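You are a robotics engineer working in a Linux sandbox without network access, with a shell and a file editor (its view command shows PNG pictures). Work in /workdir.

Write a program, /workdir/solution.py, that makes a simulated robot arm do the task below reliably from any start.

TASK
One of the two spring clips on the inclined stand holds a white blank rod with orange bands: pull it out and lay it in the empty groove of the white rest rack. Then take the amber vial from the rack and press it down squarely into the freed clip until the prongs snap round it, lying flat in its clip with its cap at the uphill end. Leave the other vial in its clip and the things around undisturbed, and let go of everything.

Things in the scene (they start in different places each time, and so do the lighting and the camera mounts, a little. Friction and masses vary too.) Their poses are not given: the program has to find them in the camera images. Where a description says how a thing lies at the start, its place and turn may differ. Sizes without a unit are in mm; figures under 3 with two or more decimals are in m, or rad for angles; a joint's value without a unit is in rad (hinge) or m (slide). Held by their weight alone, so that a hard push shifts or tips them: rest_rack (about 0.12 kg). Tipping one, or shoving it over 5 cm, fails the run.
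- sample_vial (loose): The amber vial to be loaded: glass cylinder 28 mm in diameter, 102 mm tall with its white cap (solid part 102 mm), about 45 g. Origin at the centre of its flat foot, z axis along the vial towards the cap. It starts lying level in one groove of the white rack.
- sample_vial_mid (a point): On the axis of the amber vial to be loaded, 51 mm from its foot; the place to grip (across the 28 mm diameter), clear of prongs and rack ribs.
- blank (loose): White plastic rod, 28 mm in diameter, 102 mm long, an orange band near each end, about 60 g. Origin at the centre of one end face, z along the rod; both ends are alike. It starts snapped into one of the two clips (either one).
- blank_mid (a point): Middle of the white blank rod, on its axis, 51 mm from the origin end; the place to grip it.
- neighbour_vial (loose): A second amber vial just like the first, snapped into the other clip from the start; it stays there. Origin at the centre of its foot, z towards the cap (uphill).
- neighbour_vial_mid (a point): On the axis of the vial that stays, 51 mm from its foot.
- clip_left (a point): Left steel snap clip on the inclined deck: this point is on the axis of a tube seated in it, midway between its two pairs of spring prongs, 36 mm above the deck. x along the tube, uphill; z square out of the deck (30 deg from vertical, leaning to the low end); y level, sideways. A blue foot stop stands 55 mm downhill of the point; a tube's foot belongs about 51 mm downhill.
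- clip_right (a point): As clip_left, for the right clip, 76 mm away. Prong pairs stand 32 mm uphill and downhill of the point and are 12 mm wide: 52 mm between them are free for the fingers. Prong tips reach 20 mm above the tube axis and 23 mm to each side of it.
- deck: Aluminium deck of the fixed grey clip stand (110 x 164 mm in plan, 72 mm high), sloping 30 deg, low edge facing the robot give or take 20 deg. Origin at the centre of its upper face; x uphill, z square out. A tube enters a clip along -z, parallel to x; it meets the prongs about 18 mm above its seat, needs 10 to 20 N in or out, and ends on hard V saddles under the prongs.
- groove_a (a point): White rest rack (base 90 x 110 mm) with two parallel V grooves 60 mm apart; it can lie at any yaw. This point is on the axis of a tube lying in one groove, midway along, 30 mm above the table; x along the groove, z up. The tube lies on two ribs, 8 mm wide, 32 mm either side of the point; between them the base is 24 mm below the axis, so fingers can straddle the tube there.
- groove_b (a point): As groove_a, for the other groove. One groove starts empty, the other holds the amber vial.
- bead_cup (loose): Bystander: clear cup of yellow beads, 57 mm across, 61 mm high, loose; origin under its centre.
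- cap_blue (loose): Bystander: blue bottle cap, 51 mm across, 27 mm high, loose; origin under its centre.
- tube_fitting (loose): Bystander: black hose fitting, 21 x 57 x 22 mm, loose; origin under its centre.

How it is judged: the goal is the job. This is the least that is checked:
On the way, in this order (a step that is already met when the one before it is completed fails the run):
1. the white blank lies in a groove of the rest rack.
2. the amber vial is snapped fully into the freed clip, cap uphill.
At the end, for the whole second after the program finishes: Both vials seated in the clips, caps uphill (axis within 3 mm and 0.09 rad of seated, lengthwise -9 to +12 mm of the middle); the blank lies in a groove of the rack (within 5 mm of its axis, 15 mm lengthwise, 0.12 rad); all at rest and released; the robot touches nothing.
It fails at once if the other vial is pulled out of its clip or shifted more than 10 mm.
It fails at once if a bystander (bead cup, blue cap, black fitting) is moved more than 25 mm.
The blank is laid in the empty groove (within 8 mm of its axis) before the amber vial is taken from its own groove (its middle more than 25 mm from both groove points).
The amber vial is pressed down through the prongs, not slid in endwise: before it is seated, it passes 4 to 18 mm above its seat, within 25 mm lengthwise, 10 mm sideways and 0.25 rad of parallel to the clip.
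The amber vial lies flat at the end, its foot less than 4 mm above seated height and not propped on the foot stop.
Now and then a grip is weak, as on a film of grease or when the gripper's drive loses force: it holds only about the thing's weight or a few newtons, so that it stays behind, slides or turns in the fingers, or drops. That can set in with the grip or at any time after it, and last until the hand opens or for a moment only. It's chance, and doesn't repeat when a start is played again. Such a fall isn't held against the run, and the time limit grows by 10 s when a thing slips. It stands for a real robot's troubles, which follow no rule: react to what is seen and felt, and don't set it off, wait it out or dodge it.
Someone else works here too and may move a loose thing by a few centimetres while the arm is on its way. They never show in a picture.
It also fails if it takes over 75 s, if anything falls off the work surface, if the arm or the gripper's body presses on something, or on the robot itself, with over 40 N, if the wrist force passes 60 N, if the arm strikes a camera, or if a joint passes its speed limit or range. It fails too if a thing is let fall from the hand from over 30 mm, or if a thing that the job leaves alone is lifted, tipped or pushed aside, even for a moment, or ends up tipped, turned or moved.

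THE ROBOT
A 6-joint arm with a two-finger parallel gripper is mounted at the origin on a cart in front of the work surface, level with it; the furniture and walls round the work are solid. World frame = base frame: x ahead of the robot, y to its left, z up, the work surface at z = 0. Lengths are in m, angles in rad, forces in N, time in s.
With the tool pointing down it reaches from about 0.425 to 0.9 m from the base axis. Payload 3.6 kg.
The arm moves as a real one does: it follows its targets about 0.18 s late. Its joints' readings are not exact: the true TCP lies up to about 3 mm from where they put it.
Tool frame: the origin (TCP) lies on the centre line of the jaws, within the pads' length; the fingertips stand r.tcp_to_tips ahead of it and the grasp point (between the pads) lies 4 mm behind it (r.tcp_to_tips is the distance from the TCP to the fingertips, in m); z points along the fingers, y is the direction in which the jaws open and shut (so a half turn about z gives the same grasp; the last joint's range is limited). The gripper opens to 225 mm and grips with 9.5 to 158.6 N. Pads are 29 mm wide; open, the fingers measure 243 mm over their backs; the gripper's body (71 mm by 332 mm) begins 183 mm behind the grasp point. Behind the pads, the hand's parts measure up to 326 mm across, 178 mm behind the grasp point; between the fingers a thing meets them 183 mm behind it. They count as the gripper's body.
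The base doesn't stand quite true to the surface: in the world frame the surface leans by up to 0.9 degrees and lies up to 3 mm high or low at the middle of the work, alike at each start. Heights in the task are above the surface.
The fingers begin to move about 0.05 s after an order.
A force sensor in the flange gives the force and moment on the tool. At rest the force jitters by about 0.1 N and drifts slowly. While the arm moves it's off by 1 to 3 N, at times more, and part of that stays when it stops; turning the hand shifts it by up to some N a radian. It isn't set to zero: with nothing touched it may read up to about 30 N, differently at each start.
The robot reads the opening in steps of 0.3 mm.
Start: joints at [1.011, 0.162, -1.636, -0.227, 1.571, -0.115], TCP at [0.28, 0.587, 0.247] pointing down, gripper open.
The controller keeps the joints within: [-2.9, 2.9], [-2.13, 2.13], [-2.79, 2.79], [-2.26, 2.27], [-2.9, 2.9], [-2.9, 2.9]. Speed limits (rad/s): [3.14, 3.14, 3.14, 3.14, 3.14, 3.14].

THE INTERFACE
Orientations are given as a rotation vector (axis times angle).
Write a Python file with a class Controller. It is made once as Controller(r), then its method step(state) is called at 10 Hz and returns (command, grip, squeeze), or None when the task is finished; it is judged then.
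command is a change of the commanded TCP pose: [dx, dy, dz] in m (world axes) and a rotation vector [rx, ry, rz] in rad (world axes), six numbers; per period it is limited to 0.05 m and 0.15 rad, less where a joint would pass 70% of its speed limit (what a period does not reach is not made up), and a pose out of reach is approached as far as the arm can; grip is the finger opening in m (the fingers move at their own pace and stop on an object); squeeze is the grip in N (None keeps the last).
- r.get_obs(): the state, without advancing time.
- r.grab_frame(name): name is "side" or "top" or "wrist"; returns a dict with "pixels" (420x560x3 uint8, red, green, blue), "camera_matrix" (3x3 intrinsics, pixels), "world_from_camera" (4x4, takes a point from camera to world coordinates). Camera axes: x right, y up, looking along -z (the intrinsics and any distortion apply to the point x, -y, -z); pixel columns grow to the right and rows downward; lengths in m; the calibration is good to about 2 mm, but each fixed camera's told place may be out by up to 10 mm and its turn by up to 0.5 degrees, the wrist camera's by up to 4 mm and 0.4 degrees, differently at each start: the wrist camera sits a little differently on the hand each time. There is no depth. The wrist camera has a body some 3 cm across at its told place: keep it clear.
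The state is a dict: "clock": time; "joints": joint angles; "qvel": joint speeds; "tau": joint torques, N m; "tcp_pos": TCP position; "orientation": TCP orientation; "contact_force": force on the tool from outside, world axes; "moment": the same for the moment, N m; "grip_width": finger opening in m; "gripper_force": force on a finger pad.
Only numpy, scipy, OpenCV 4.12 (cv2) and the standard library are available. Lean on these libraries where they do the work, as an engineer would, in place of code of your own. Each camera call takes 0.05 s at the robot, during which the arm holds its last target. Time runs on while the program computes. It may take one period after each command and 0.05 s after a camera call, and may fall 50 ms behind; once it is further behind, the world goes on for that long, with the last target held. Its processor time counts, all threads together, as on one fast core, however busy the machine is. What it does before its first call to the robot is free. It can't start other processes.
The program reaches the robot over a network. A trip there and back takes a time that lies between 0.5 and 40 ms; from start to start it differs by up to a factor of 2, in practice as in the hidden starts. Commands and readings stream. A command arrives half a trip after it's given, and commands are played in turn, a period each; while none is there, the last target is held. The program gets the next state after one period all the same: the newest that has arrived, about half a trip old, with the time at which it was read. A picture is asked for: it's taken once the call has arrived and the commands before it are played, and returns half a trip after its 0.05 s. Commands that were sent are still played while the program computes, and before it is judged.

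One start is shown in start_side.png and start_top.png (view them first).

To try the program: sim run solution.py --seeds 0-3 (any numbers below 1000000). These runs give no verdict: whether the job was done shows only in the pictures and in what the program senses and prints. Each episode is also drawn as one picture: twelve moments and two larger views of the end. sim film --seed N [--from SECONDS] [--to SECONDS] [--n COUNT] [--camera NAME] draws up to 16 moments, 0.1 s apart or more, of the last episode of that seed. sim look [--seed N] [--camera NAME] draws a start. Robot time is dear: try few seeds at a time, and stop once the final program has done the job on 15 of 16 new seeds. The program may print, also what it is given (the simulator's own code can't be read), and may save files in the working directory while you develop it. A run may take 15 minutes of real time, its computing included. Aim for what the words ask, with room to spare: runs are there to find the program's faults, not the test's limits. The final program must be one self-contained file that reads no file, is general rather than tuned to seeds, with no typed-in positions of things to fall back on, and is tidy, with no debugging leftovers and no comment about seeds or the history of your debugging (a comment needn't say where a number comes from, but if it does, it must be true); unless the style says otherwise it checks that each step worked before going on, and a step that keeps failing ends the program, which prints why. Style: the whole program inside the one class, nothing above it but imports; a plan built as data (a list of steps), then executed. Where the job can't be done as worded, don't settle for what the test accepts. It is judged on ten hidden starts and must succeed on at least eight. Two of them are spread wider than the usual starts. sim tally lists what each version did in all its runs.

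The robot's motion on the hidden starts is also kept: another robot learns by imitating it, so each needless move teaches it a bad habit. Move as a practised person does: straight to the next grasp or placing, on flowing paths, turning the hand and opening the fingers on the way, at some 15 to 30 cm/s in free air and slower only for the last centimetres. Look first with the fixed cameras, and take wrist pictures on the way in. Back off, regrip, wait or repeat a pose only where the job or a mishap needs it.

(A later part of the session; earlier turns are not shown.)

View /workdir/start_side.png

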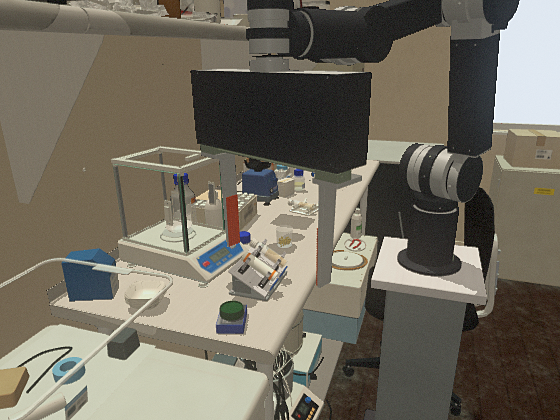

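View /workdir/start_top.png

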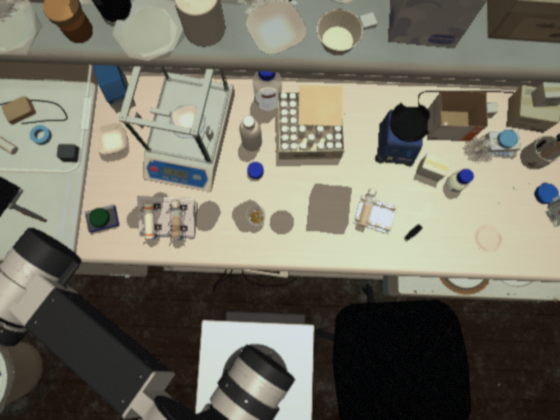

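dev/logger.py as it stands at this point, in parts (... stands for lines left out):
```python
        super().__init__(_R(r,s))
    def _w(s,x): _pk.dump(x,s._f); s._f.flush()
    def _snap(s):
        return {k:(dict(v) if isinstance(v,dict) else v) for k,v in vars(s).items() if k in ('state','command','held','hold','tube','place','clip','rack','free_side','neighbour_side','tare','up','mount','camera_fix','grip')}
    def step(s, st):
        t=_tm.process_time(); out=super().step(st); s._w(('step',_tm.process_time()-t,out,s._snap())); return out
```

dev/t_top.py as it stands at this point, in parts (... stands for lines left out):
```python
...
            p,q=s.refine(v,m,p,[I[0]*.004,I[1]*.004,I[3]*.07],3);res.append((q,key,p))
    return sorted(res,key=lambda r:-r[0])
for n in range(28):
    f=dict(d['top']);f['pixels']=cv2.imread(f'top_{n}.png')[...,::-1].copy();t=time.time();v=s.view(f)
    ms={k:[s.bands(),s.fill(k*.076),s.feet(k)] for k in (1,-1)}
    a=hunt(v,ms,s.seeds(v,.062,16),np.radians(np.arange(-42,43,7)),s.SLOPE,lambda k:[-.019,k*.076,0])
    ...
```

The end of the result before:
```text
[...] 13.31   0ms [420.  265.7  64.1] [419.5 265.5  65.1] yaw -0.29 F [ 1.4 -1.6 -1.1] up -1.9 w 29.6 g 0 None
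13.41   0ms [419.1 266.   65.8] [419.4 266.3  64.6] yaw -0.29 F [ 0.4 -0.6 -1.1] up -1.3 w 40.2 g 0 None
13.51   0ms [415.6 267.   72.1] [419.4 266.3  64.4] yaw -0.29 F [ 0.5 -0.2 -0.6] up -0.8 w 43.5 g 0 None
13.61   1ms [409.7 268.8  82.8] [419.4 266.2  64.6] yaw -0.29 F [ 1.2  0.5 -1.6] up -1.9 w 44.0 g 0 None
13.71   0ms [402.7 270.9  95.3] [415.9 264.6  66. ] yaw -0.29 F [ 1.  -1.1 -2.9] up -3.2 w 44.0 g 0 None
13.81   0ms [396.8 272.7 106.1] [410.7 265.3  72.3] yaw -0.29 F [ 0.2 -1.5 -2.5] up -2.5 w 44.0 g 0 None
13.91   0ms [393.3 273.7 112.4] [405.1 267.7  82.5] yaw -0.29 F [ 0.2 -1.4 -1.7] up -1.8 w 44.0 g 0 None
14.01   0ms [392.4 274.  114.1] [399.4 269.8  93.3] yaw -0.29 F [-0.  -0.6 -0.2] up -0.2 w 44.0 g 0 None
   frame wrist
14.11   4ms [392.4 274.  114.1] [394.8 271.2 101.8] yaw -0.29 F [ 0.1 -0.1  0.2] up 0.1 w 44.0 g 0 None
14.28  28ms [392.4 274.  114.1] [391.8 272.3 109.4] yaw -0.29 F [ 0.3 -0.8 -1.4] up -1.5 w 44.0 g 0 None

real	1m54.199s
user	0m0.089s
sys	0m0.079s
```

```bash
cd /workdir/dev; cat > fr.py <<'E'
from u import *
from solution import Controller as C
def replay(n):
    L=load(n);fr=[e for e in L if e[0]=='frame'];c=C(Fake(fr[0][3]['state']));out=[]
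    for i,e in enumerate(L):
        if e[0]=='frame' and e[1]=='wrist' and 'mount' in e[3]:
            nxt=[x for x in L[i:] if x[0]=='step'];out.append((e[2],e[3],nxt[min(1,len(nxt)-1)][3]))
    return c,out
def draw(c,im,v,model,pose,col,k,off):
    for part in model:
        R=c.rotation(pose[None]).as_matrix();o=pose[None,:3]+R@part.origin
        if part.shape!='flat': R=c.facing(R[:,:,0],v.eye-o,part.shape=='solid')
        for a,b in c.project(v,part.points@R[0].T+o): cv2.circle(im,(int(((a-off[0]+.5)*k-.5)*8),int(((b-off[1]+.5)*k-.5)*8)),7,col,-1,cv2.LINE_AA,3)
if __name__=='__main__':
    c,fs=replay(sys.argv[1]);ims=[];k=1.6;off=(100,90)
    for f,a,b in fs:
        v=c.view(f,f['world_from_camera']@a['camera_fix']);im=cv2.resize(f['pixels'][90:360,100:420,::-1],None,fx=k,fy=k,interpolation=cv2.INTER_CUBIC)
        draw(c,im,v,c.stand_edges(b['neighbour_side'])[1:],b['clip'],(0,255,0),k,off);draw(c,im,v,[c.plate_edges()],b['rack'],(255,0,0),k,off)
        for n in ('blank','vial'):
            if b['held']!=n: draw(c,im,v,c.marks[n],b['tube'][n],(0,255,255),k,off)
        cv2.putText(im,'%.1f'%a['state']['clock'],(5,20),0,.7,(0,0,255),2);ims.append(im)
        print('%.2f'%a['state']['clock'],'clip',b['clip'][:4],'rack',b['rack'][:4],'vial',b['tube']['vial'][:4],'blank',b['tube']['blank'][:4])
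    while len(ims)%4: ims.append(ims[0]*0)
    cv2.imwrite('m.png',np.vstack([np.hstack(ims[i:i+4]) for i in range(0,len(ims),4)]))
E
python3 fr.py 0
```

View /workdir/dev/m.png

View /workdir/pics/film_3_0.png

```text
1.26 clip [ 0.4202  0.2692  0.07   -0.2859] rack [ 0.506  -0.0866  0.03    1.4488] vial [ 0.4762 -0.0829  0.03    1.4488] blank [ 0.4202  0.2692  0.07   -0.2859]
2.12 clip [ 0.4191  0.266   0.07   -0.2921] rack [ 0.506  -0.0866  0.03    1.4488] vial [ 0.4762 -0.0829  0.03    1.4488] blank [ 0.4191  0.266   0.07   -0.2921]
5.09 clip [ 0.4191  0.266   0.07   -0.2921] rack [ 0.5006 -0.0828  0.03    1.4613] vial [ 0.4706 -0.081   0.03    1.4613] blank [ 0.4191  0.266   0.07   -0.2921]
5.86 clip [ 0.4191  0.266   0.07   -0.2921] rack [ 0.5471 -0.1051  0.03    1.5438] vial [ 0.5178 -0.0788  0.03    1.5438] blank [ 0.4191  0.266   0.07   -0.2921]
6.12 clip [ 0.4191  0.266   0.07   -0.2921] rack [ 0.4973 -0.0942  0.03    1.455 ] vial [ 0.4685 -0.0818  0.03    1.455 ] blank [ 0.4191  0.266   0.07   -0.2921]
6.38 clip [ 0.4191  0.266   0.07   -0.2921] rack [ 0.4973 -0.0952  0.03    1.4394] vial [ 0.4687 -0.0823  0.03    1.4394] blank [ 0.4191  0.266   0.07   -0.2921]
7.83 clip [ 0.4191  0.266   0.07   -0.2921] rack [ 0.4966 -0.0955  0.03    1.4594] vial [ 0.468  -0.0818  0.03    1.4594] blank [ 0.5266 -0.1011  0.03    1.45  ]
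8.09 clip [ 0.4191  0.266   0.07   -0.2921] rack [ 0.4972 -0.0947  0.03    1.4438] vial [ 0.4685 -0.082   0.03    1.4438] blank [ 0.5266 -0.1011  0.03    1.45  ]
11.65 clip [ 0.4191  0.266   0.07   -0.2921] rack [ 0.4972 -0.0947  0.03    1.4438] vial [ 0.4685 -0.082   0.03    1.4438] blank [ 0.5266 -0.1011  0.03    1.45  ]
14.11 clip [ 0.4191  0.266   0.07   -0.2921] rack [ 0.4972 -0.0947  0.03    1.4438] vial [ 0.4219  0.2648  0.0713 -0.3109] blank [ 0.5266 -0.1011  0.03    1.45  ]
```

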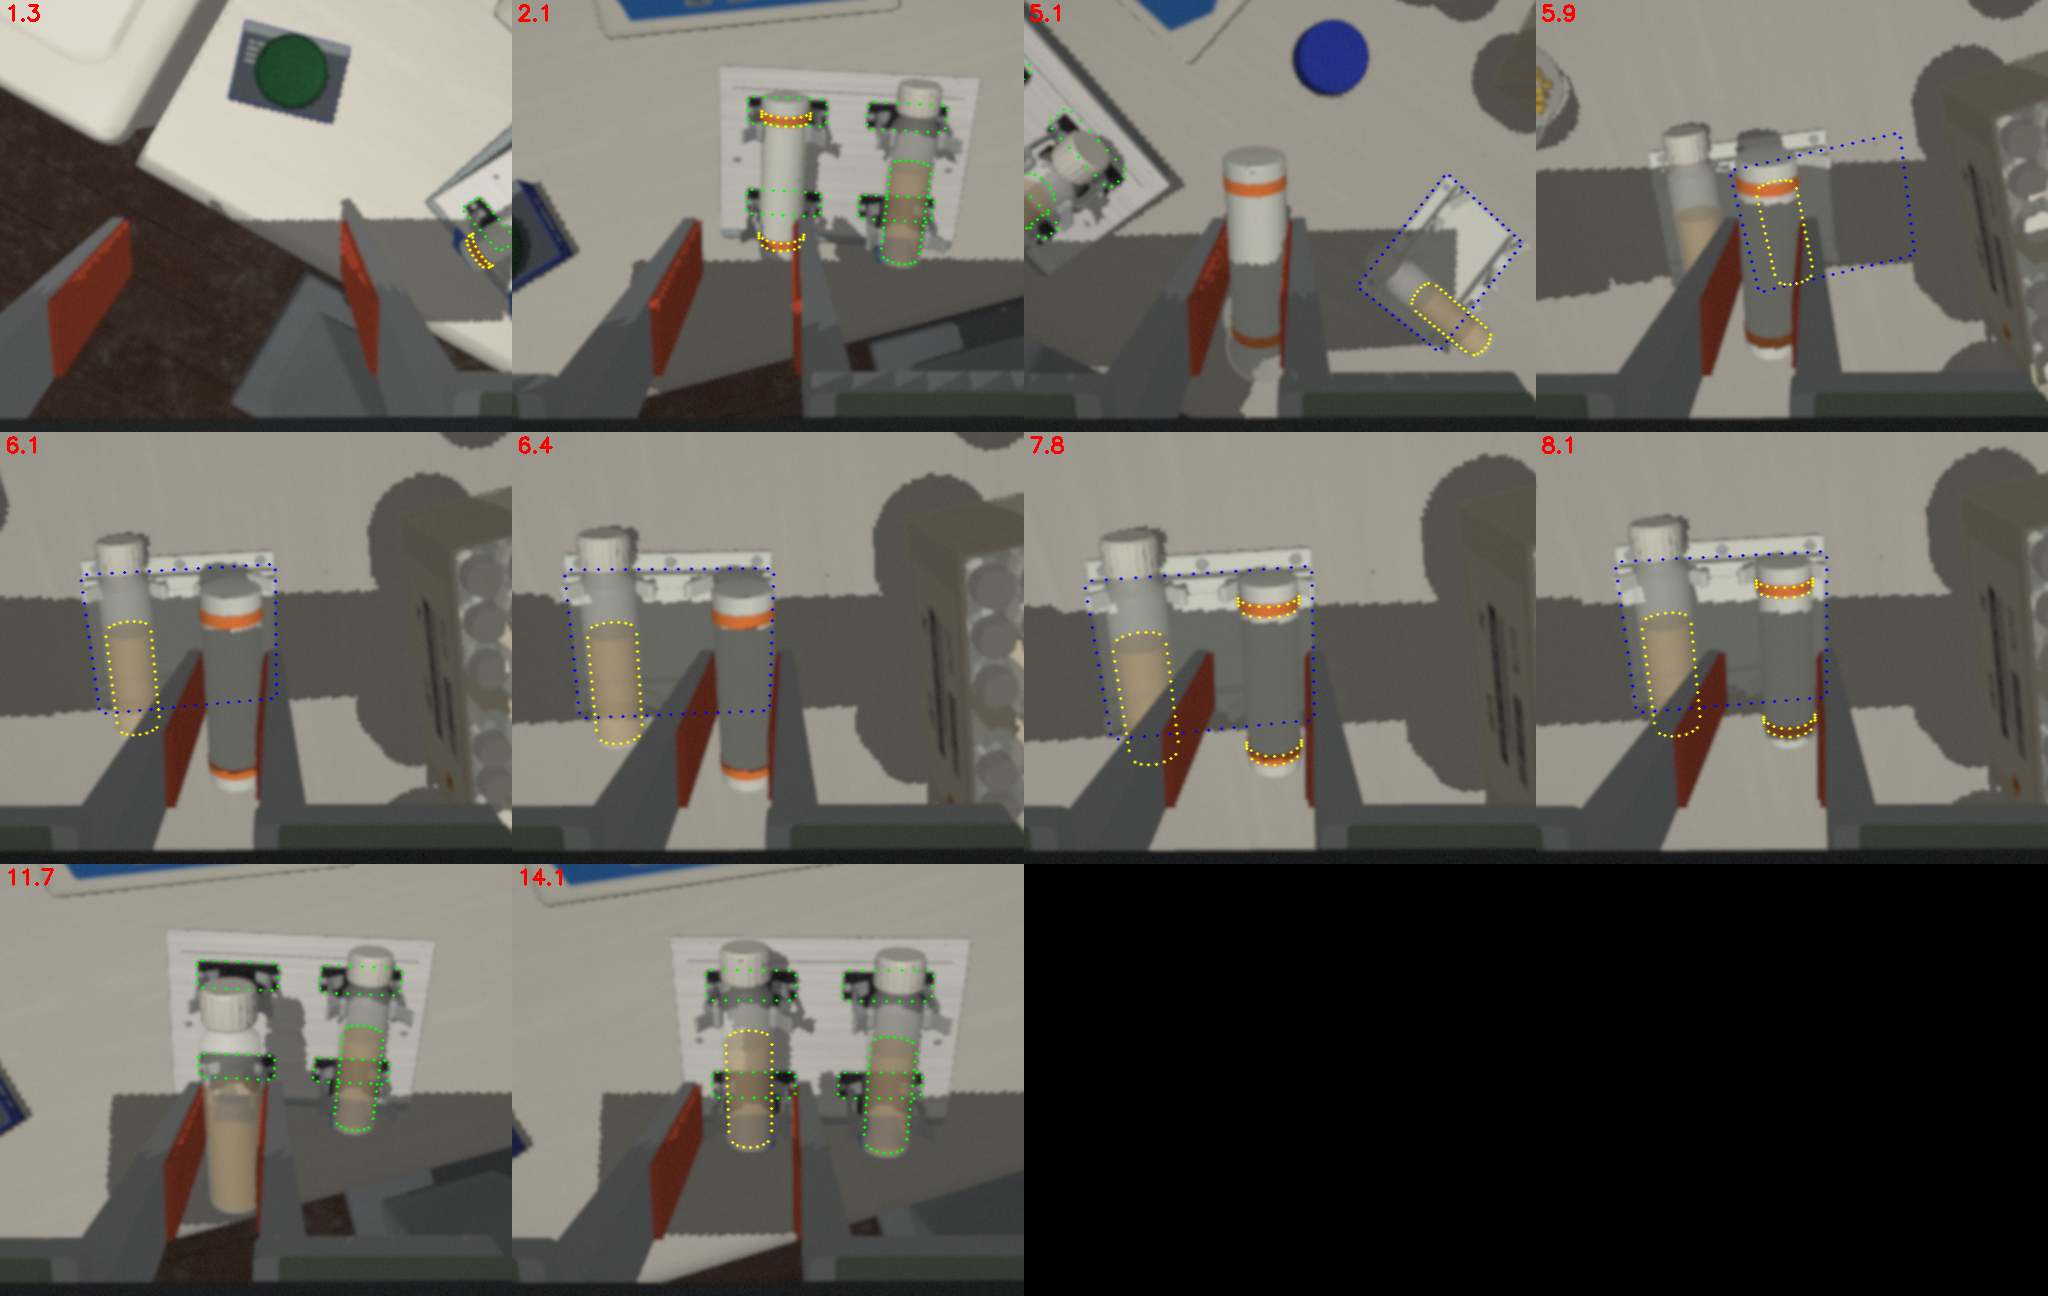

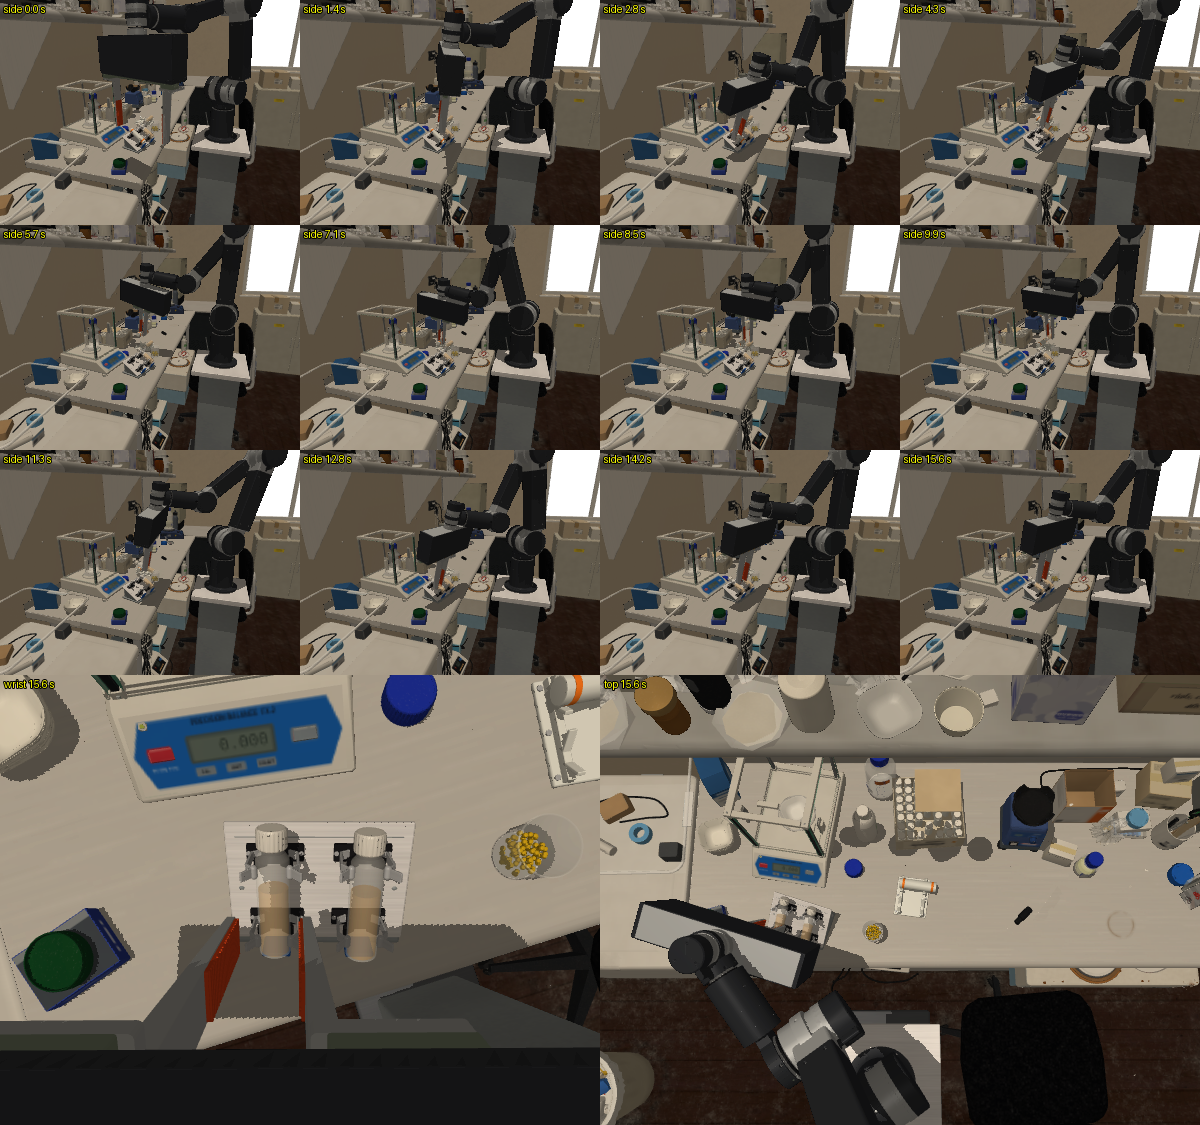

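```bash
cd /workdir; (for s in $(seq 28 63); do p=$(sim look --seed $s --camera top | awk '{print $2}'); cp $p dev/top_$s.png; done) > /dev/null 2>&1
python3 - <<'E'
s=open('solution.py').read()
def rep(a,b):
    global s
    assert s.count(a)==1,(s.count(a),a)
    s=s.replace(a,b)
def between(a,b,new):
    global s
    i=s.index(a);j=s.index(b,i);s=s[:i]+new+s[j:]
rep('''    FILL_MIDDLE = ''','''    PLAY = {"clip": 0.005, "rack": 0.008}  # for the fingers, lengthwise between prongs or ribs
    FILL_MIDDLE = ''')
rep("TRAVEL_SPEED, DESCENT_SPEED, CONTACT_SPEED, TURN_SPEED = 0.28, 0.18, 0.04, 1.3","TRAVEL_SPEED, DESCENT_SPEED, LANDING_SPEED, PRESS_SPEED, FEEL_SPEED = 0.28, 0.18, 0.05, 0.025, 0.005\n    TURN_SPEED = 1.3")
rep("0.044, 60.0, 0.015","0.044, 50.0, 0.015\n    GIVE = 1.5e-5  # sideways step per period and newton while a tube is in the prongs")
rep('''        self.camera_fix = np.eye(4)
''','''        self.finished = set()  # the tubes that are where they belong
''')
rep('''        self.tube = {}  #''','''        self.slipped = False
        self.tube = {}  #''')
between("    def build_plan","    def step(self, state)",'''    def build_plan(self):
        """The steps: what each does, the steps that mend its failure, and where to take up again."""
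        def step(name, action, tube=None, mend=(), resume=None):
            return Record(name=name, action=action, tube=tube, mend=list(mend), resume=resume)

        def handle(name, action, tube):
            mend = [step(f"put the {tube} down", self.put_down, tube), step(f"find the {tube}", self.find, tube)]
            return step(name, action, tube, mend, f"grasp the {tube}")

        return [
            step("survey the bench", self.survey),
            handle("grasp the blank", self.grasp, "blank"),
            handle("lay the blank in the rack", self.lay, "blank"),
            handle("grasp the vial", self.grasp, "vial"),
            handle("press the vial into the clip", self.press, "vial"),
            handle("leave the vial seated", self.withdraw, "vial"),
        ]

    def execute(self, plan):
        names = [step.name for step in plan]
        failures = {}
        todo = list(plan)
        while todo:
            step = todo.pop(0)
            if step.tube in self.finished:
                continue
            try:
                yield from step.action(step.tube) if step.tube else step.action()
            except self.Fault as fault:
                self.brake()
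                failures[step.name] = failures.get(step.name, 0) + 1
                print(f"{self.state['clock']:.1f} s: could not {step.name}: {fault}")
                if failures[step.name] >= self.TRIES:
                    print(f"Giving up: failed {self.TRIES} times to {step.name}.")
                    return
                todo = step.mend + plan[names.index(step.resume):] if step.resume else [step] + todo
        print("Done: the blank lies in the rack and the vial is seated in the clip.")

''')
between("    def grasp(self","    # ------------------------------------------------------------------ handling",'''    def grasp(self, name):
        """Takes hold of a tube and, if it is in the clip, pulls it out of the prongs."""
        place = self.place[name]
        self.choose_hold(name)
        stance = yield from self.approach(lambda: self.stance(self.grip_point(name), place),
                                          lambda view: self.sight(view, name))
        yield from self.land(stance, 0.0)
        if self.force() @ stance.up > 6.0:
            yield from self.back_off("the fingers landed on something")
        yield from self.close()
        self.held, self.slipped = name, False
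        hand = self.hand_rotation(self.command)
        self.hold[2] = hand.inv().apply(self.tube[name][:3] - self.state["tcp_pos"])[2]
        self.hold[0] = hand.inv().apply(self.tube[name][:3] - self.state["tcp_pos"])[0]
        if place == "clip":
            sideways = self.rotation(self.clip).apply([0, 1, 0])
            self.clip[:3] += sideways * ((self.state["tcp_pos"] - self.clip[:3]) @ sideways)
            self.glide(self.above(stance, 0.025), self.LANDING_SPEED)
        else:
            self.rise(self.floor + self.HOP)
        self.measure_hold((yield from self.picture()))
        while place == "clip" and len(self.queue) > 3:
            yield from self.give_way(45.0)

    def lay(self, name):
        """Lays the held tube in its groove and checks that it lies true."""
        def look(view):
            self.check_hold(view)
            self.sight_rack(view)

        def resting():
            return self.leave_room(self.groove(name), self.groove(name), "rack")

        stance = yield from self.approach(lambda: self.stance(resting(), "rack"), look)
        yield from self.land(stance, 0.005 if self.slipped else 0.001)
        self.tube[name] = resting()
        yield from self.release()
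        self.place[name] = "bench"
        self.rise(self.floor + self.HOP)
        yield from self.wait(left=1)
        view = yield from self.picture()
        self.sight_rack(view)
        self.tube[name] = self.track(view, name, self.tube[name])
        self.judge_place(name)
        if self.place[name] != "rack" or name == "blank" and name not in self.finished:
            raise self.Fault("it does not lie true in the groove")

    def press(self, name):
        """Presses the vial through the prongs until it is felt to rest on the saddles."""
        def look(view):
            self.check_hold(view)
            if self.slipped:
                raise self.Fault("it has shifted in the fingers")
            if self.state["gripper_force"] < 0.5 * self.SQUEEZE:
                raise self.Fault("the grip has lost its force")

        seat = self.leave_room(self.seat(), self.clip, "clip")
        if not 0 < self.offset(seat, self.clip)[0] < 0.008:
            raise self.Fault("it is held too far from its middle")
        yield from self.wait(left=1)
        look((yield from self.picture()))
        stance = yield from self.approach(lambda: self.stance(seat, "clip"), look, short=0.02, early_look=False)
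        yield from self.wait(left=3, force_limit=15.0)
        self.tube[name] = seat
        self.glide(self.above(stance, 0.003), self.PRESS_SPEED)
        while len(self.queue) > 1:
            yield from self.give_way(35.0)
        self.glide(self.above(stance, -0.007), self.FEEL_SPEED)
        while len(self.queue):
            yield from self.give_way(35.0)
            if self.height(stance, self.state["tcp_pos"]) < 0.004 and self.force() @ self.up > 7.0:
                self.brake()
                return
        yield from self.release()
        raise self.Fault("no seat was felt")

    def withdraw(self, name):
        yield from self.release()
        self.rise(self.floor + self.HOP)
        yield from self.wait()
        self.tube[name] = self.track((yield from self.picture()), name, self.seat())
        self.judge_place(name)
        if name not in self.finished:
            raise self.Fault("it does not lie flat in the clip")

    def put_down(self, name):
        """Lays a tube that is still in the hand in the rack, where it can be taken afresh."""
        if self.held:
            yield from self.lay(name)

    def find(self, name):
        """Looks for a tube that was left behind or dropped, until it is seen lying still."""
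        yield from self.release()
        self.rise(self.floor + self.HOP)
        vantages = [self.stand_middle(), (self.stand_middle() + self.rack) / 2, self.rack]
        vantages.sort(key=lambda pose: -np.linalg.norm(pose[:2] - self.command[:2]))
        last = None
        for _ in range(12):
            yield from self.wait()
            view = yield from self.picture()
            pose = self.search(view, name)
            if pose is not None and last is not None and np.linalg.norm(pose[:2] - last[:2]) < 0.003:
                self.tube[name], self.place[name] = pose, "bench"
                self.sight_rack(view, needed=False)
                self.judge_place(name)
                return
            last = pose
            if pose is None:
                spot = self.search(self.view(self.r.grab_frame("top")), name)
                if spot is None and not vantages:
                    break
                yield from self.hover_over(vantages.pop() if spot is None else spot)
        raise self.Fault("it is nowhere to be seen at rest")

''')
between("    def approach(self","    def seat(self)",'''    def approach(self, aim, look, short=0.008, early_look=True):
        """Rises, crosses over and starts down in one sweep, steered by wrist pictures on the way.

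        aim() gives the stance to go to and look(view) updates what aim() relies on. Returns the
        stance with the hand still on its way to a point `short` above it.
        """
        stance = aim()
        away = stance.pose - self.target()
        near = np.hypot(*away[:2]) < 0.09 and abs(away[3]) < 0.3
        hover = self.HOP if near else self.HOVER
        level = self.floor + hover
        self.rise(level)
        yield from self.wait(until=lambda: self.command[2] > level - 0.022)
        end = self.over(stance, hover)
        self.glide(end, self.TRAVEL_SPEED, np.zeros(3) if near else self.detour(self.target(), end))
        if early_look and not near:
            yield from self.wait(left=6)
            view = yield from self.picture()
            with contextlib.suppress(self.Unseen):
                look(view)
            stance = aim()
            self.glide(self.over(stance, hover), self.TRAVEL_SPEED)
        for _ in range(self.TRIES):
            yield from self.wait(left=2)
            self.up, self.floor = stance.up, stance.pose[2]
            self.glide(self.above(stance, short), self.DESCENT_SPEED)
            yield from self.wait(until=lambda: self.height(stance, self.command) < 0.065)
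            view = yield from self.picture()
            self.tare = np.mean(self.forces, axis=0)
            look(view)
            before, stance = stance, aim()
            change = stance.pose - before.pose
            if np.linalg.norm(change[:3]) < 0.008 and np.abs(change[3:]).max() < 0.1:
                self.glide(self.above(stance, short), self.DESCENT_SPEED)
                return stance
            self.brake()
            self.glide(self.over(stance, self.HOP), self.TRAVEL_SPEED)
        raise self.Fault("its place keeps changing")

    def land(self, stance, height):
        """Covers the last centimetre slowly, until the hand is all but there or feels a touch."""
        yield from self.wait(left=2, force_limit=12.0)
        self.glide(self.above(stance, height), self.PRESS_SPEED if self.held and self.slipped else self.LANDING_SPEED)
        for _ in range(len(self.queue) + 5):
            yield from self.pause(1)
            if self.force() @ stance.up > 6.0:
                self.queue = self.queue[:0]
                self.glide(np.r_[self.state["tcp_pos"], self.command[3:]], self.DESCENT_SPEED)
                return
            if not len(self.queue) and self.height(stance, self.state["tcp_pos"]) < height + 0.003:
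                return

    def hover_over(self, pose):
        """Moves the upright hand to where the wrist camera has a wide view round a point."""
        self.rise(self.HEIGHT["clip"] + self.HOVER)
        yield from self.wait(left=3)
        point = np.clip(pose[:2] - [0.05, 0], [0.4, -0.45], [0.5, 0.45])
        self.glide(np.r_[point, 0.18, np.clip(self.command[3], -1.5, 1.5), 0, 0], self.TRAVEL_SPEED)
        self.up = np.array([0.0, 0.0, 1.0])

    def close(self):
        self.grip = 0.0
        for _ in range(7):
            yield
            if self.state["gripper_force"] > 0.6 * self.SQUEEZE:
                break
        if abs(self.state["grip_width"] - 2 * self.RADIUS) > 0.004:
            raise self.Fault(f"the fingers closed to {self.state['grip_width'] * 1000:.0f} mm")
        if self.state["gripper_force"] <= 0.6 * self.SQUEEZE:
            raise self.Fault("the grip has no force")

    def release(self):
        self.held = None
        self.grip = self.OPENING
        for _ in range(10):
            yield
            if self.state["grip_width"] > 2 * self.RADIUS + 0.001:
                return
        raise self.Fault("the fingers do not open")

    def give_way(self, force_limit):
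        """One period of motion, yielding to the clip's sideways push."""
        sideways = self.rotation(self.clip).apply([0, 1, 0])
        self.queue[0, :3] += sideways * self.GIVE * (self.force() @ sideways)
        yield from self.pause(1, force_limit)

    def back_off(self, reason):
        self.queue = self.queue[:0]
        self.glide(np.r_[self.state["tcp_pos"] + 0.002 * self.up, self.command[3:]], self.DESCENT_SPEED)
        yield from self.wait()
        raise self.Fault(reason)

    # ------------------------------------------------------------------ places

''')
between("    def lies_at","    # ------------------------------------------------------------------ choosing",'''    def leave_room(self, pose, middle, place):
        """A tube's pose, slid lengthwise as needed to keep the fingers between the prongs or ribs."""
        fingers = self.offset(pose, middle)[0] - self.hold[0] * np.cos(self.hold[3])
        return self.shifted(pose, [np.clip(fingers, -self.PLAY[place], self.PLAY[place]) - fingers, 0, 0])

    def grip_point(self, name):
        pose, place = self.tube[name], self.place[name]
        if place == "bench":
            return pose
        return self.leave_room(pose, self.clip if place == "clip" else self.groove(name), place)

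    def judge_place(self, name):
        """Tells from a tube's pose what it lies on, and whether it is where it belongs."""
        pose = self.tube[name]
        self.place[name] = "bench"
        for place, middle in (("clip", self.clip), ("rack", self.groove(name))):
            along, aside, above = self.offset(pose, middle)
            if abs(along) > 0.04 or abs(aside) > 0.0045 or abs(np.sin(pose[3] - middle[3])) > 0.09:
                continue
            self.place[name] = place
            if name == "blank" or np.cos(pose[3] - middle[3]) > 0:
                self.tube[name] = np.r_[pose[:3], middle[3:]]
            if name == "blank" and place == "rack" and abs(along) < 0.01 and above < 0.005:
                self.finished.add(name)
            if name == "vial" and place == "clip" and -0.004 < along < 0.008 and above < 0.005:
                self.finished.add(name)

''')
rep('''                self.queue = self.queue[:0]
                self.glide(np.r_[self.state["tcp_pos"] + 0.004 * self.up, self.command[3:]], self.DESCENT_SPEED)
                yield from self.wait()
                raise self.Fault("the hand met something")''','''                yield from self.back_off("the hand met something")''')
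rep("import itertools\n","import contextlib\nimport itertools\n")
rep('''        """A step did not work."""
''','''        """A step did not work."""

    class Unseen(Fault):
        """A picture does not show what it should."""
''')
rep("    def reversed(self",'''    def offset(self, pose, frame):
        return self.rotation(frame).inv().apply(pose[:3] - frame[:3])

    def reversed(self''')
rep('''        self.tube["blank"] = self.clip

''','''        self.tube["blank"] = self.clip.copy()

''')
between("    def sight(self","    # ------------------------------------------------------------------ pictures",'''    def sight(self, view, name):
        """Updates the pose of a tube that is about to be grasped."""
        if name == "blank" and self.place[name] == "clip" and not self.pulled:
            clip = self.track(view, "stand", self.clip)
            error = (clip - self.clip) * [1, 1, 0, 0, 0, 0]  # the top camera's, so the rack shares it
            self.rack, self.tube["vial"] = self.rack + error, self.tube["vial"] + error
            self.clip, self.tube[name] = clip, clip.copy()
        elif self.place[name] == "rack":
            self.sight_rack(view, name)
        else:
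            self.tube[name] = self.track(view, name, self.tube[name])

    def sight_rack(self, view, name=None, needed=True):
        """Updates the rack's pose from a tube lying in it. The plate tells if only the tube has slid."""
        lying = [tube for tube in ("vial", "blank") if self.place[tube] == "rack" and tube != self.held]
        name = name or next(iter(lying), None)
        if name is None:
            return
        old = self.tube[name]
        try:
            self.tube[name] = new = self.track(view, name, old)
        except self.Unseen:
            if needed:
                raise
            return
        along, aside, _ = self.offset(self.rack, old)
        slide = self.offset(new, old)[0]
        racks = [self.shifted(new, [along - back, np.sign(aside) * self.GROOVE_GAP / 2, 0]) for back in (0, slide)]
        fits = [self.score(view, [self.plate_edges()], rack + self.lattice(self.own_axes(rack)[:1] * 0.002, (2,)), 0.002).max()
                for rack in racks]
        self.rack = racks[int(abs(slide) > 0.01 and fits[1] > fits[0])]

    def track(self, view, name, pose):
        """The pose of a thing that was last known within a few centimetres of `pose`."""
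        model = self.stand_edges(self.neighbour_side) if name == "stand" else self.marks[name]
        moves = self.lattice(self.AXES[:2] * 0.006, (9, 9), self.AXES[3] * 0.12, 0 if name == "stand" else 3)
        scores = self.score(view, model, pose + moves, 0.005) - np.linalg.norm(moves[:, :2], axis=1)
        steps = [self.AXES[0] * 0.003, self.AXES[1] * 0.003, self.AXES[3] * 0.05]
        score, found = self.refine(view, model, pose + moves[scores.argmax()], steps)
        if name == "stand":
            score, found = self.refine(view, model, found, [*np.multiply(steps, 0.3), self.sight_line(view, found) * 0.003], 4)
        if score < 0.15:
            raise self.Unseen(f"the {name} is not where it was")
        return found

    def search(self, view, name):
        """The pose of a tube anywhere in the picture, lying level or on the deck's slope; else None."""
        feature = [self.BAND if name == "blank" else self.FILL_MIDDLE, 0, 0]
        other = self.shifted(self.clip, [self.FILL_MIDDLE, self.neighbour_side * self.CLIP_GAP, 0])
        everywhere = np.radians(np.arange(0, 360, 9))
        found = []
        for level, yaws, pitch in ((0.022, everywhere, 0.0), (0.075, self.clip[3] + np.linspace(-0.4, 0.4, 7), self.SLOPE)):
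            spots = self.warm_spots(view, level + feature[0] * np.sin(pitch), 0.005 if name == "blank" else 0.009)
            spots = spots[self.angle_between(spots - view.eye, other[:3] - view.eye) * np.linalg.norm(other[:3] - view.eye) > 0.03]
            if pitch:
                spots = spots[np.linalg.norm(spots[:, :2] - self.stand_middle()[:2], axis=1) < 0.1]
            for _, pose in self.hunt(view, self.marks[name], spots, feature, yaws, pitch):
                steps = [self.AXES[0] * 0.002, self.AXES[1] * 0.002, self.AXES[3] * 0.03, self.sight_line(view, pose) * 0.006]
                found.append(self.refine(view, self.marks[name], pose, steps, 4))
        score, pose = max(found, key=lambda match: match[0], default=(0, None))
        if score < 0.27:
            return None
        if name == "vial" and not pose[4]:
            ends = np.array([pose, self.reversed(pose, self.FILL_MIDDLE)])
            pose = ends[self.score(view, [self.neck_edges()], ends, 0.002).argmax()]
        return pose

    def hold_in_view(self, view, start):
        """The held tube's pose in the hand's frame, and the pixels on which its ends fall."""
        model = self.marks[self.held]
        moves = self.lattice(self.AXES[[0, 2]] * 0.004, (6, 3), self.AXES[4] * 0.15, 4)
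        scores = self.score(view.of_hand, model, start + moves, 0.004) - 0.05 * np.abs(moves[:, 4]) - 3 * np.abs(moves[:, 2])
        _, pose = self.refine(view.of_hand, model, start + moves[scores.argmax()], self.AXES[[0, 2, 4]] * [[0.002], [0.002], [0.04]], 4)
        return pose, self.project(view.of_hand, np.array([self.shifted(pose, [x, 0, 0])[:3] for x in (-0.04, 0.01)]))

    def measure_hold(self, view):
        """Notes how a tube that has just been taken shows in the wrist camera."""
        _, self.hold_pixels = self.hold_in_view(view, self.hold)

    def check_hold(self, view):
        """Notices if the held tube has shifted in the fingers, and brings its pose up to date."""
        pose, pixels = self.hold_in_view(view, self.hold)
        if np.abs(pixels - self.hold_pixels).max() > 2.5:
            self.slipped, self.hold, self.hold_pixels = True, pose, pixels

    @staticmethod
    def sight_line(view, pose):
        line = pose[:3] - view.eye
        return np.r_[line / np.linalg.norm(line), 0, 0, 0]

    @staticmethod
    def angle_between(vectors, vector):
        return np.arctan2(np.linalg.norm(np.cross(vectors, vector), axis=1), vectors @ vector)

''')
rep('''        self.slipped = False
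        self.tube''','''        self.slipped = False
        self.pulled = False  # whether the blank has been touched yet
        self.tube''')
rep("        self.held, self.slipped = name, False\n","        self.held, self.slipped, self.pulled = name, False, True\n")
between("    def picture(self)","    def calibrate",'''    def picture(self):
        """Takes a wrist picture, and keeps the arm moving before working on it."""
        frame = self.r.grab_frame("wrist")
        opening = self.state["grip_width"]
        yield from self.pause(1)
        return self.wrist_view(frame, opening)

    def wrist_view(self, frame, opening):
        """The scene without the hand and what it holds; `of_hand` is the view in the hand's frame."""
        of_hand = self.view(frame, self.mount)
        for side in (-1, 1):
            inner = side * (opening / 2 - 0.0005)
            self.blank_out(of_hand, [(x * half, inner + side * y * thick, z) for x in (-1, 1) for y in (0, 1)
                                     for half, thick, z in ((0.016, 0.011, -self.tips - 0.001), (0.019, 0.02, 0.18))])
            self.blank_out(of_hand, itertools.product((-0.02, 0.028), (inner, side * 0.17), (0.165, 0.185)))
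        self.blank_out(of_hand, itertools.product((-0.04, 0.038), (-0.17, 0.17), (0.185,)))
        maps = [channel.copy() for channel in of_hand.maps]
        if self.held:
            rim = [(x, 0.016 * np.cos(a), 0.016 * np.sin(a)) for x in (-0.06, 0.065) for a in np.arange(8) * np.pi / 4]
            self.blank_out(self.viewpoint(frame, self.mount, maps), self.hold[:3] + self.rotation(self.hold).apply(rim))
        view = self.viewpoint(frame, frame["world_from_camera"] @ self.camera_fix, maps)
        view.of_hand = of_hand
        return view

''')
between("    @staticmethod\n    def view(","    def warm_spots",'''    def view(self, frame, camera=None):
        """A picture as two channels in which shadows matter little: warmth of hue, and log brightness."""
        logs = cv2.log(cv2.GaussianBlur(frame["pixels"].astype(np.float32), (0, 0), 0.7) + 8)
        sample = logs[::6, ::6].reshape(-1, 3)
        white = np.median(sample[sample[:, 1] >= np.median(sample[:, 1])], axis=0)
        red, green, blue = (channel - level for channel, level in zip(cv2.split(logs), white))
        redness, yellowness = red - green, green - blue
        too_yellow = np.maximum(yellowness - 2 * np.maximum(redness, 0) - 0.05, 0)
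        warmth = np.maximum(redness + 0.5 * yellowness - too_yellow, -0.12)
        return self.viewpoint(frame, frame["world_from_camera"] if camera is None else camera, [warmth, green])

    @staticmethod
    def viewpoint(frame, camera, maps):
        intrinsics = frame["camera_matrix"]
        return Record(maps=maps, eye=camera[:3, 3], focal=intrinsics[0, 0],
                      projection=intrinsics @ np.diag([1, -1, -1]) @ camera[:3, :3].T)

    @staticmethod
    def project(view, points):
        pixels = (points - view.eye) @ view.projection.T
        return pixels[:, :2] / pixels[:, 2:]

    def blank_out(self, view, corners):
        """Marks the pixels covered by a convex body as unknown."""
        outline = cv2.convexHull(np.round(self.project(view, np.array(list(corners)))).astype(np.int32))
        for channel in view.maps:
            cv2.fillConvexPoly(channel, outline, np.nan)

''')
rep("    def band_edges(self):",'''    def neck_edges(self):
        """The vial's clear shoulder and white cap, which tell one end from the other."""
        edges = [self.rectangle(0.016, 0.04, -0.014, 0.014, 0, 0.005, (0, 2)),
                 self.rectangle(0.046, 0.06, -0.0125, 0.0125, 0, 0.003, (0, 2)),
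                 self.arc(0.045, 0.0125, -1), self.arc(0.061, -0.0125, 1)]
        return self.part(edges, {self.WARMTH: 0.08, self.BRIGHTNESS: 0.2}, shape="solid")

    def band_edges(self):''')
open('solution.py','w').write(s)
s=open('dev/logger.py').read()
s=s.replace("(dict(v) if isinstance(v,dict) else v)","v").replace("'grip')","'grip','slipped','finished','hold_pixels')")
open('dev/logger.py','w').write(s)
E
cd dev; cat > t_top2.py <<'E'
from u import *
from solution import Controller as C
from fr import draw
d=pickle.load(open(glob.glob('start_*')[0],'rb'));c=C(Fake());out=[]
for n in range(int(sys.argv[1]),int(sys.argv[2])):
    f=dict(d['top']);f['pixels']=cv2.imread(f'top_{n}.png')[...,::-1].copy();v=c.view(f);c.find_stand(v);c.find_rack(v)
    print(n,c.clip[[0,1,3]],c.rack[[0,1,3]],c.offset(c.tube['vial'],c.rack)[:2])
    k=1.6;off=(110,140);im=cv2.resize(f['pixels'][140:280,110:420,::-1],None,fx=k,fy=k,interpolation=cv2.INTER_CUBIC)
    draw(c,im,v,c.stand_edges(c.neighbour_side)[:2],c.clip,(0,255,0),k,off);draw(c,im,v,[c.plate_edges()],c.rack,(255,0,0),k,off);draw(c,im,v,c.marks['vial'],c.tube['vial'],(0,0,255),k,off);out.append(im)
cv2.imwrite('m.png',np.vstack([np.hstack(out[i:i+4]) for i in range(0,len(out),4)]))
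E
python3 t_top2.py 28 64
```

View /workdir/dev/m.png

```text
28 [ 0.4115  0.3234 -0.2268] [ 0.2816 -0.5276  4.2168] [-0.0004  0.0331]
29 [ 0.4104  0.2144 -0.1747] [ 0.4995 -0.3021  5.5151] [0.   0.03]
30 [0.3929 0.3534 0.035 ] [ 0.572  -0.1805  3.8447] [0.0042 0.0299]
31 [ 0.5544 -0.3373  0.0525] [0.466  0.1053 4.4083] [0.0024 0.0299]
32 [ 0.4938 -0.1458 -0.1222] [0.4528 0.3222 1.0822] [0.003 0.03 ]
33 [ 0.4714 -0.1296 -0.2618] [0.4277 0.3373 0.197 ] [-0.0019  0.0271]
34 [0.4276 0.3622 0.1222] [ 0.5074 -0.2005  2.611 ] [0.0024 0.0299]
35 [ 0.4456 -0.3115  0.2618] [0.4471 0.3356 2.548 ] [0.003 0.03 ]
36 [ 0.4111  0.3247 -0.1222] [ 0.4768 -0.1987  2.3389] [-0.    0.03]
37 [ 0.4593 -0.277   0.1047] [0.4199 0.3239 3.5432] [0.003 0.03 ]
38 [ 0.4475  0.3594 -0.0175] [ 0.4718 -0.331  -0.14  ] [-0.    0.03]
39 [ 0.5187 -0.2915 -0.1222] [0.4525 0.3167 4.5679] [-0.0011  0.027 ]
40 [ 0.4115 -0.26   -0.4365] [0.4699 0.2359 5.154 ] [0.0042 0.0299]
41 [0.4076 0.2608 0.2093] [ 0.4962 -0.1477  0.6231] [-0.0043  0.0329]
42 [0.4188 0.2947 0.0525] [ 0.4244 -0.1904  1.7278] [-0.003  0.027]
43 [0.4113 0.328  0.2443] [ 0.5705 -0.1789  4.7819] [0.003 0.027]
44 [0.4075 0.2221 0.3134] [ 0.2579 -0.5393  4.1313] [0.0047 0.0332]
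45 [0.3789 0.322  0.2268] [ 0.4655 -0.0786  0.5311] [0.0066 0.0306]
46 [0.4266 0.2698 0.0872] [ 0.5506 -0.2647  1.8253] [0.0024 0.0299]
47 [ 0.4461  0.321  -0.2268] [ 0.2637 -0.5631  4.2168] [-0.0033  0.0334]
48 [0.372  0.3139 0.1747] [ 0.5011 -0.2247  0.2095] [0.003 0.03 ]
49 [0.43   0.3311 0.035 ] [ 0.4097 -0.3264  3.1341] [-0.0006  0.0301]
50 [0.3973 0.344  0.2968] [ 0.4711 -0.1725  0.3316] [0.003 0.03 ]
51 [ 0.4523 -0.3321 -0.2093] [ 0.2476 -0.498   4.1127] [-0.0033  0.0334]
52 [ 0.4996 -0.0814 -0.314 ] [0.4093 0.296  3.2521] [-0.0019  0.0271]
53 [ 0.436  -0.2236  0.1047] [0.5193 0.3048 0.9672] [-0.0024  0.0299]
54 [ 0.4966 -0.2628  0.0872] [0.392  0.247  3.9968] [0.003 0.03 ]
55 [ 0.5396 -0.1944 -0.035 ] [0.3636 0.3056 2.9316] [-0.    0.03]
56 [0.3961 0.287  0.1747] [ 0.5374 -0.2164  5.393 ] [-0.003  0.027]
57 [ 0.4522  0.2636 -0.1747] [ 0.4786 -0.3052  1.3438] [-0.003  0.03 ]
58 [ 0.5278 -0.0832 -0.1918] [0.4527 0.3582 4.0143] [0.003 0.03 ]
59 [ 0.4511 -0.3334  0.0525] [0.4034 0.341  3.0671] [-0.0042  0.0299]
60 [ 0.5392 -0.1161  0.2968] [0.4061 0.267  3.0891] [-0.    0.03]
61 [ 0.5263 -0.1689  0.1397] [0.4173 0.3314 2.8275] [0.003 0.03 ]
62 [ 0.4844 -0.1267 -0.1747] [0.4336 0.279  2.3039] [0.   0.03]
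63 [ 0.4384 -0.2271  0.    ] [0.4195 0.2889 4.8994] [-0.0071  0.0267]
```

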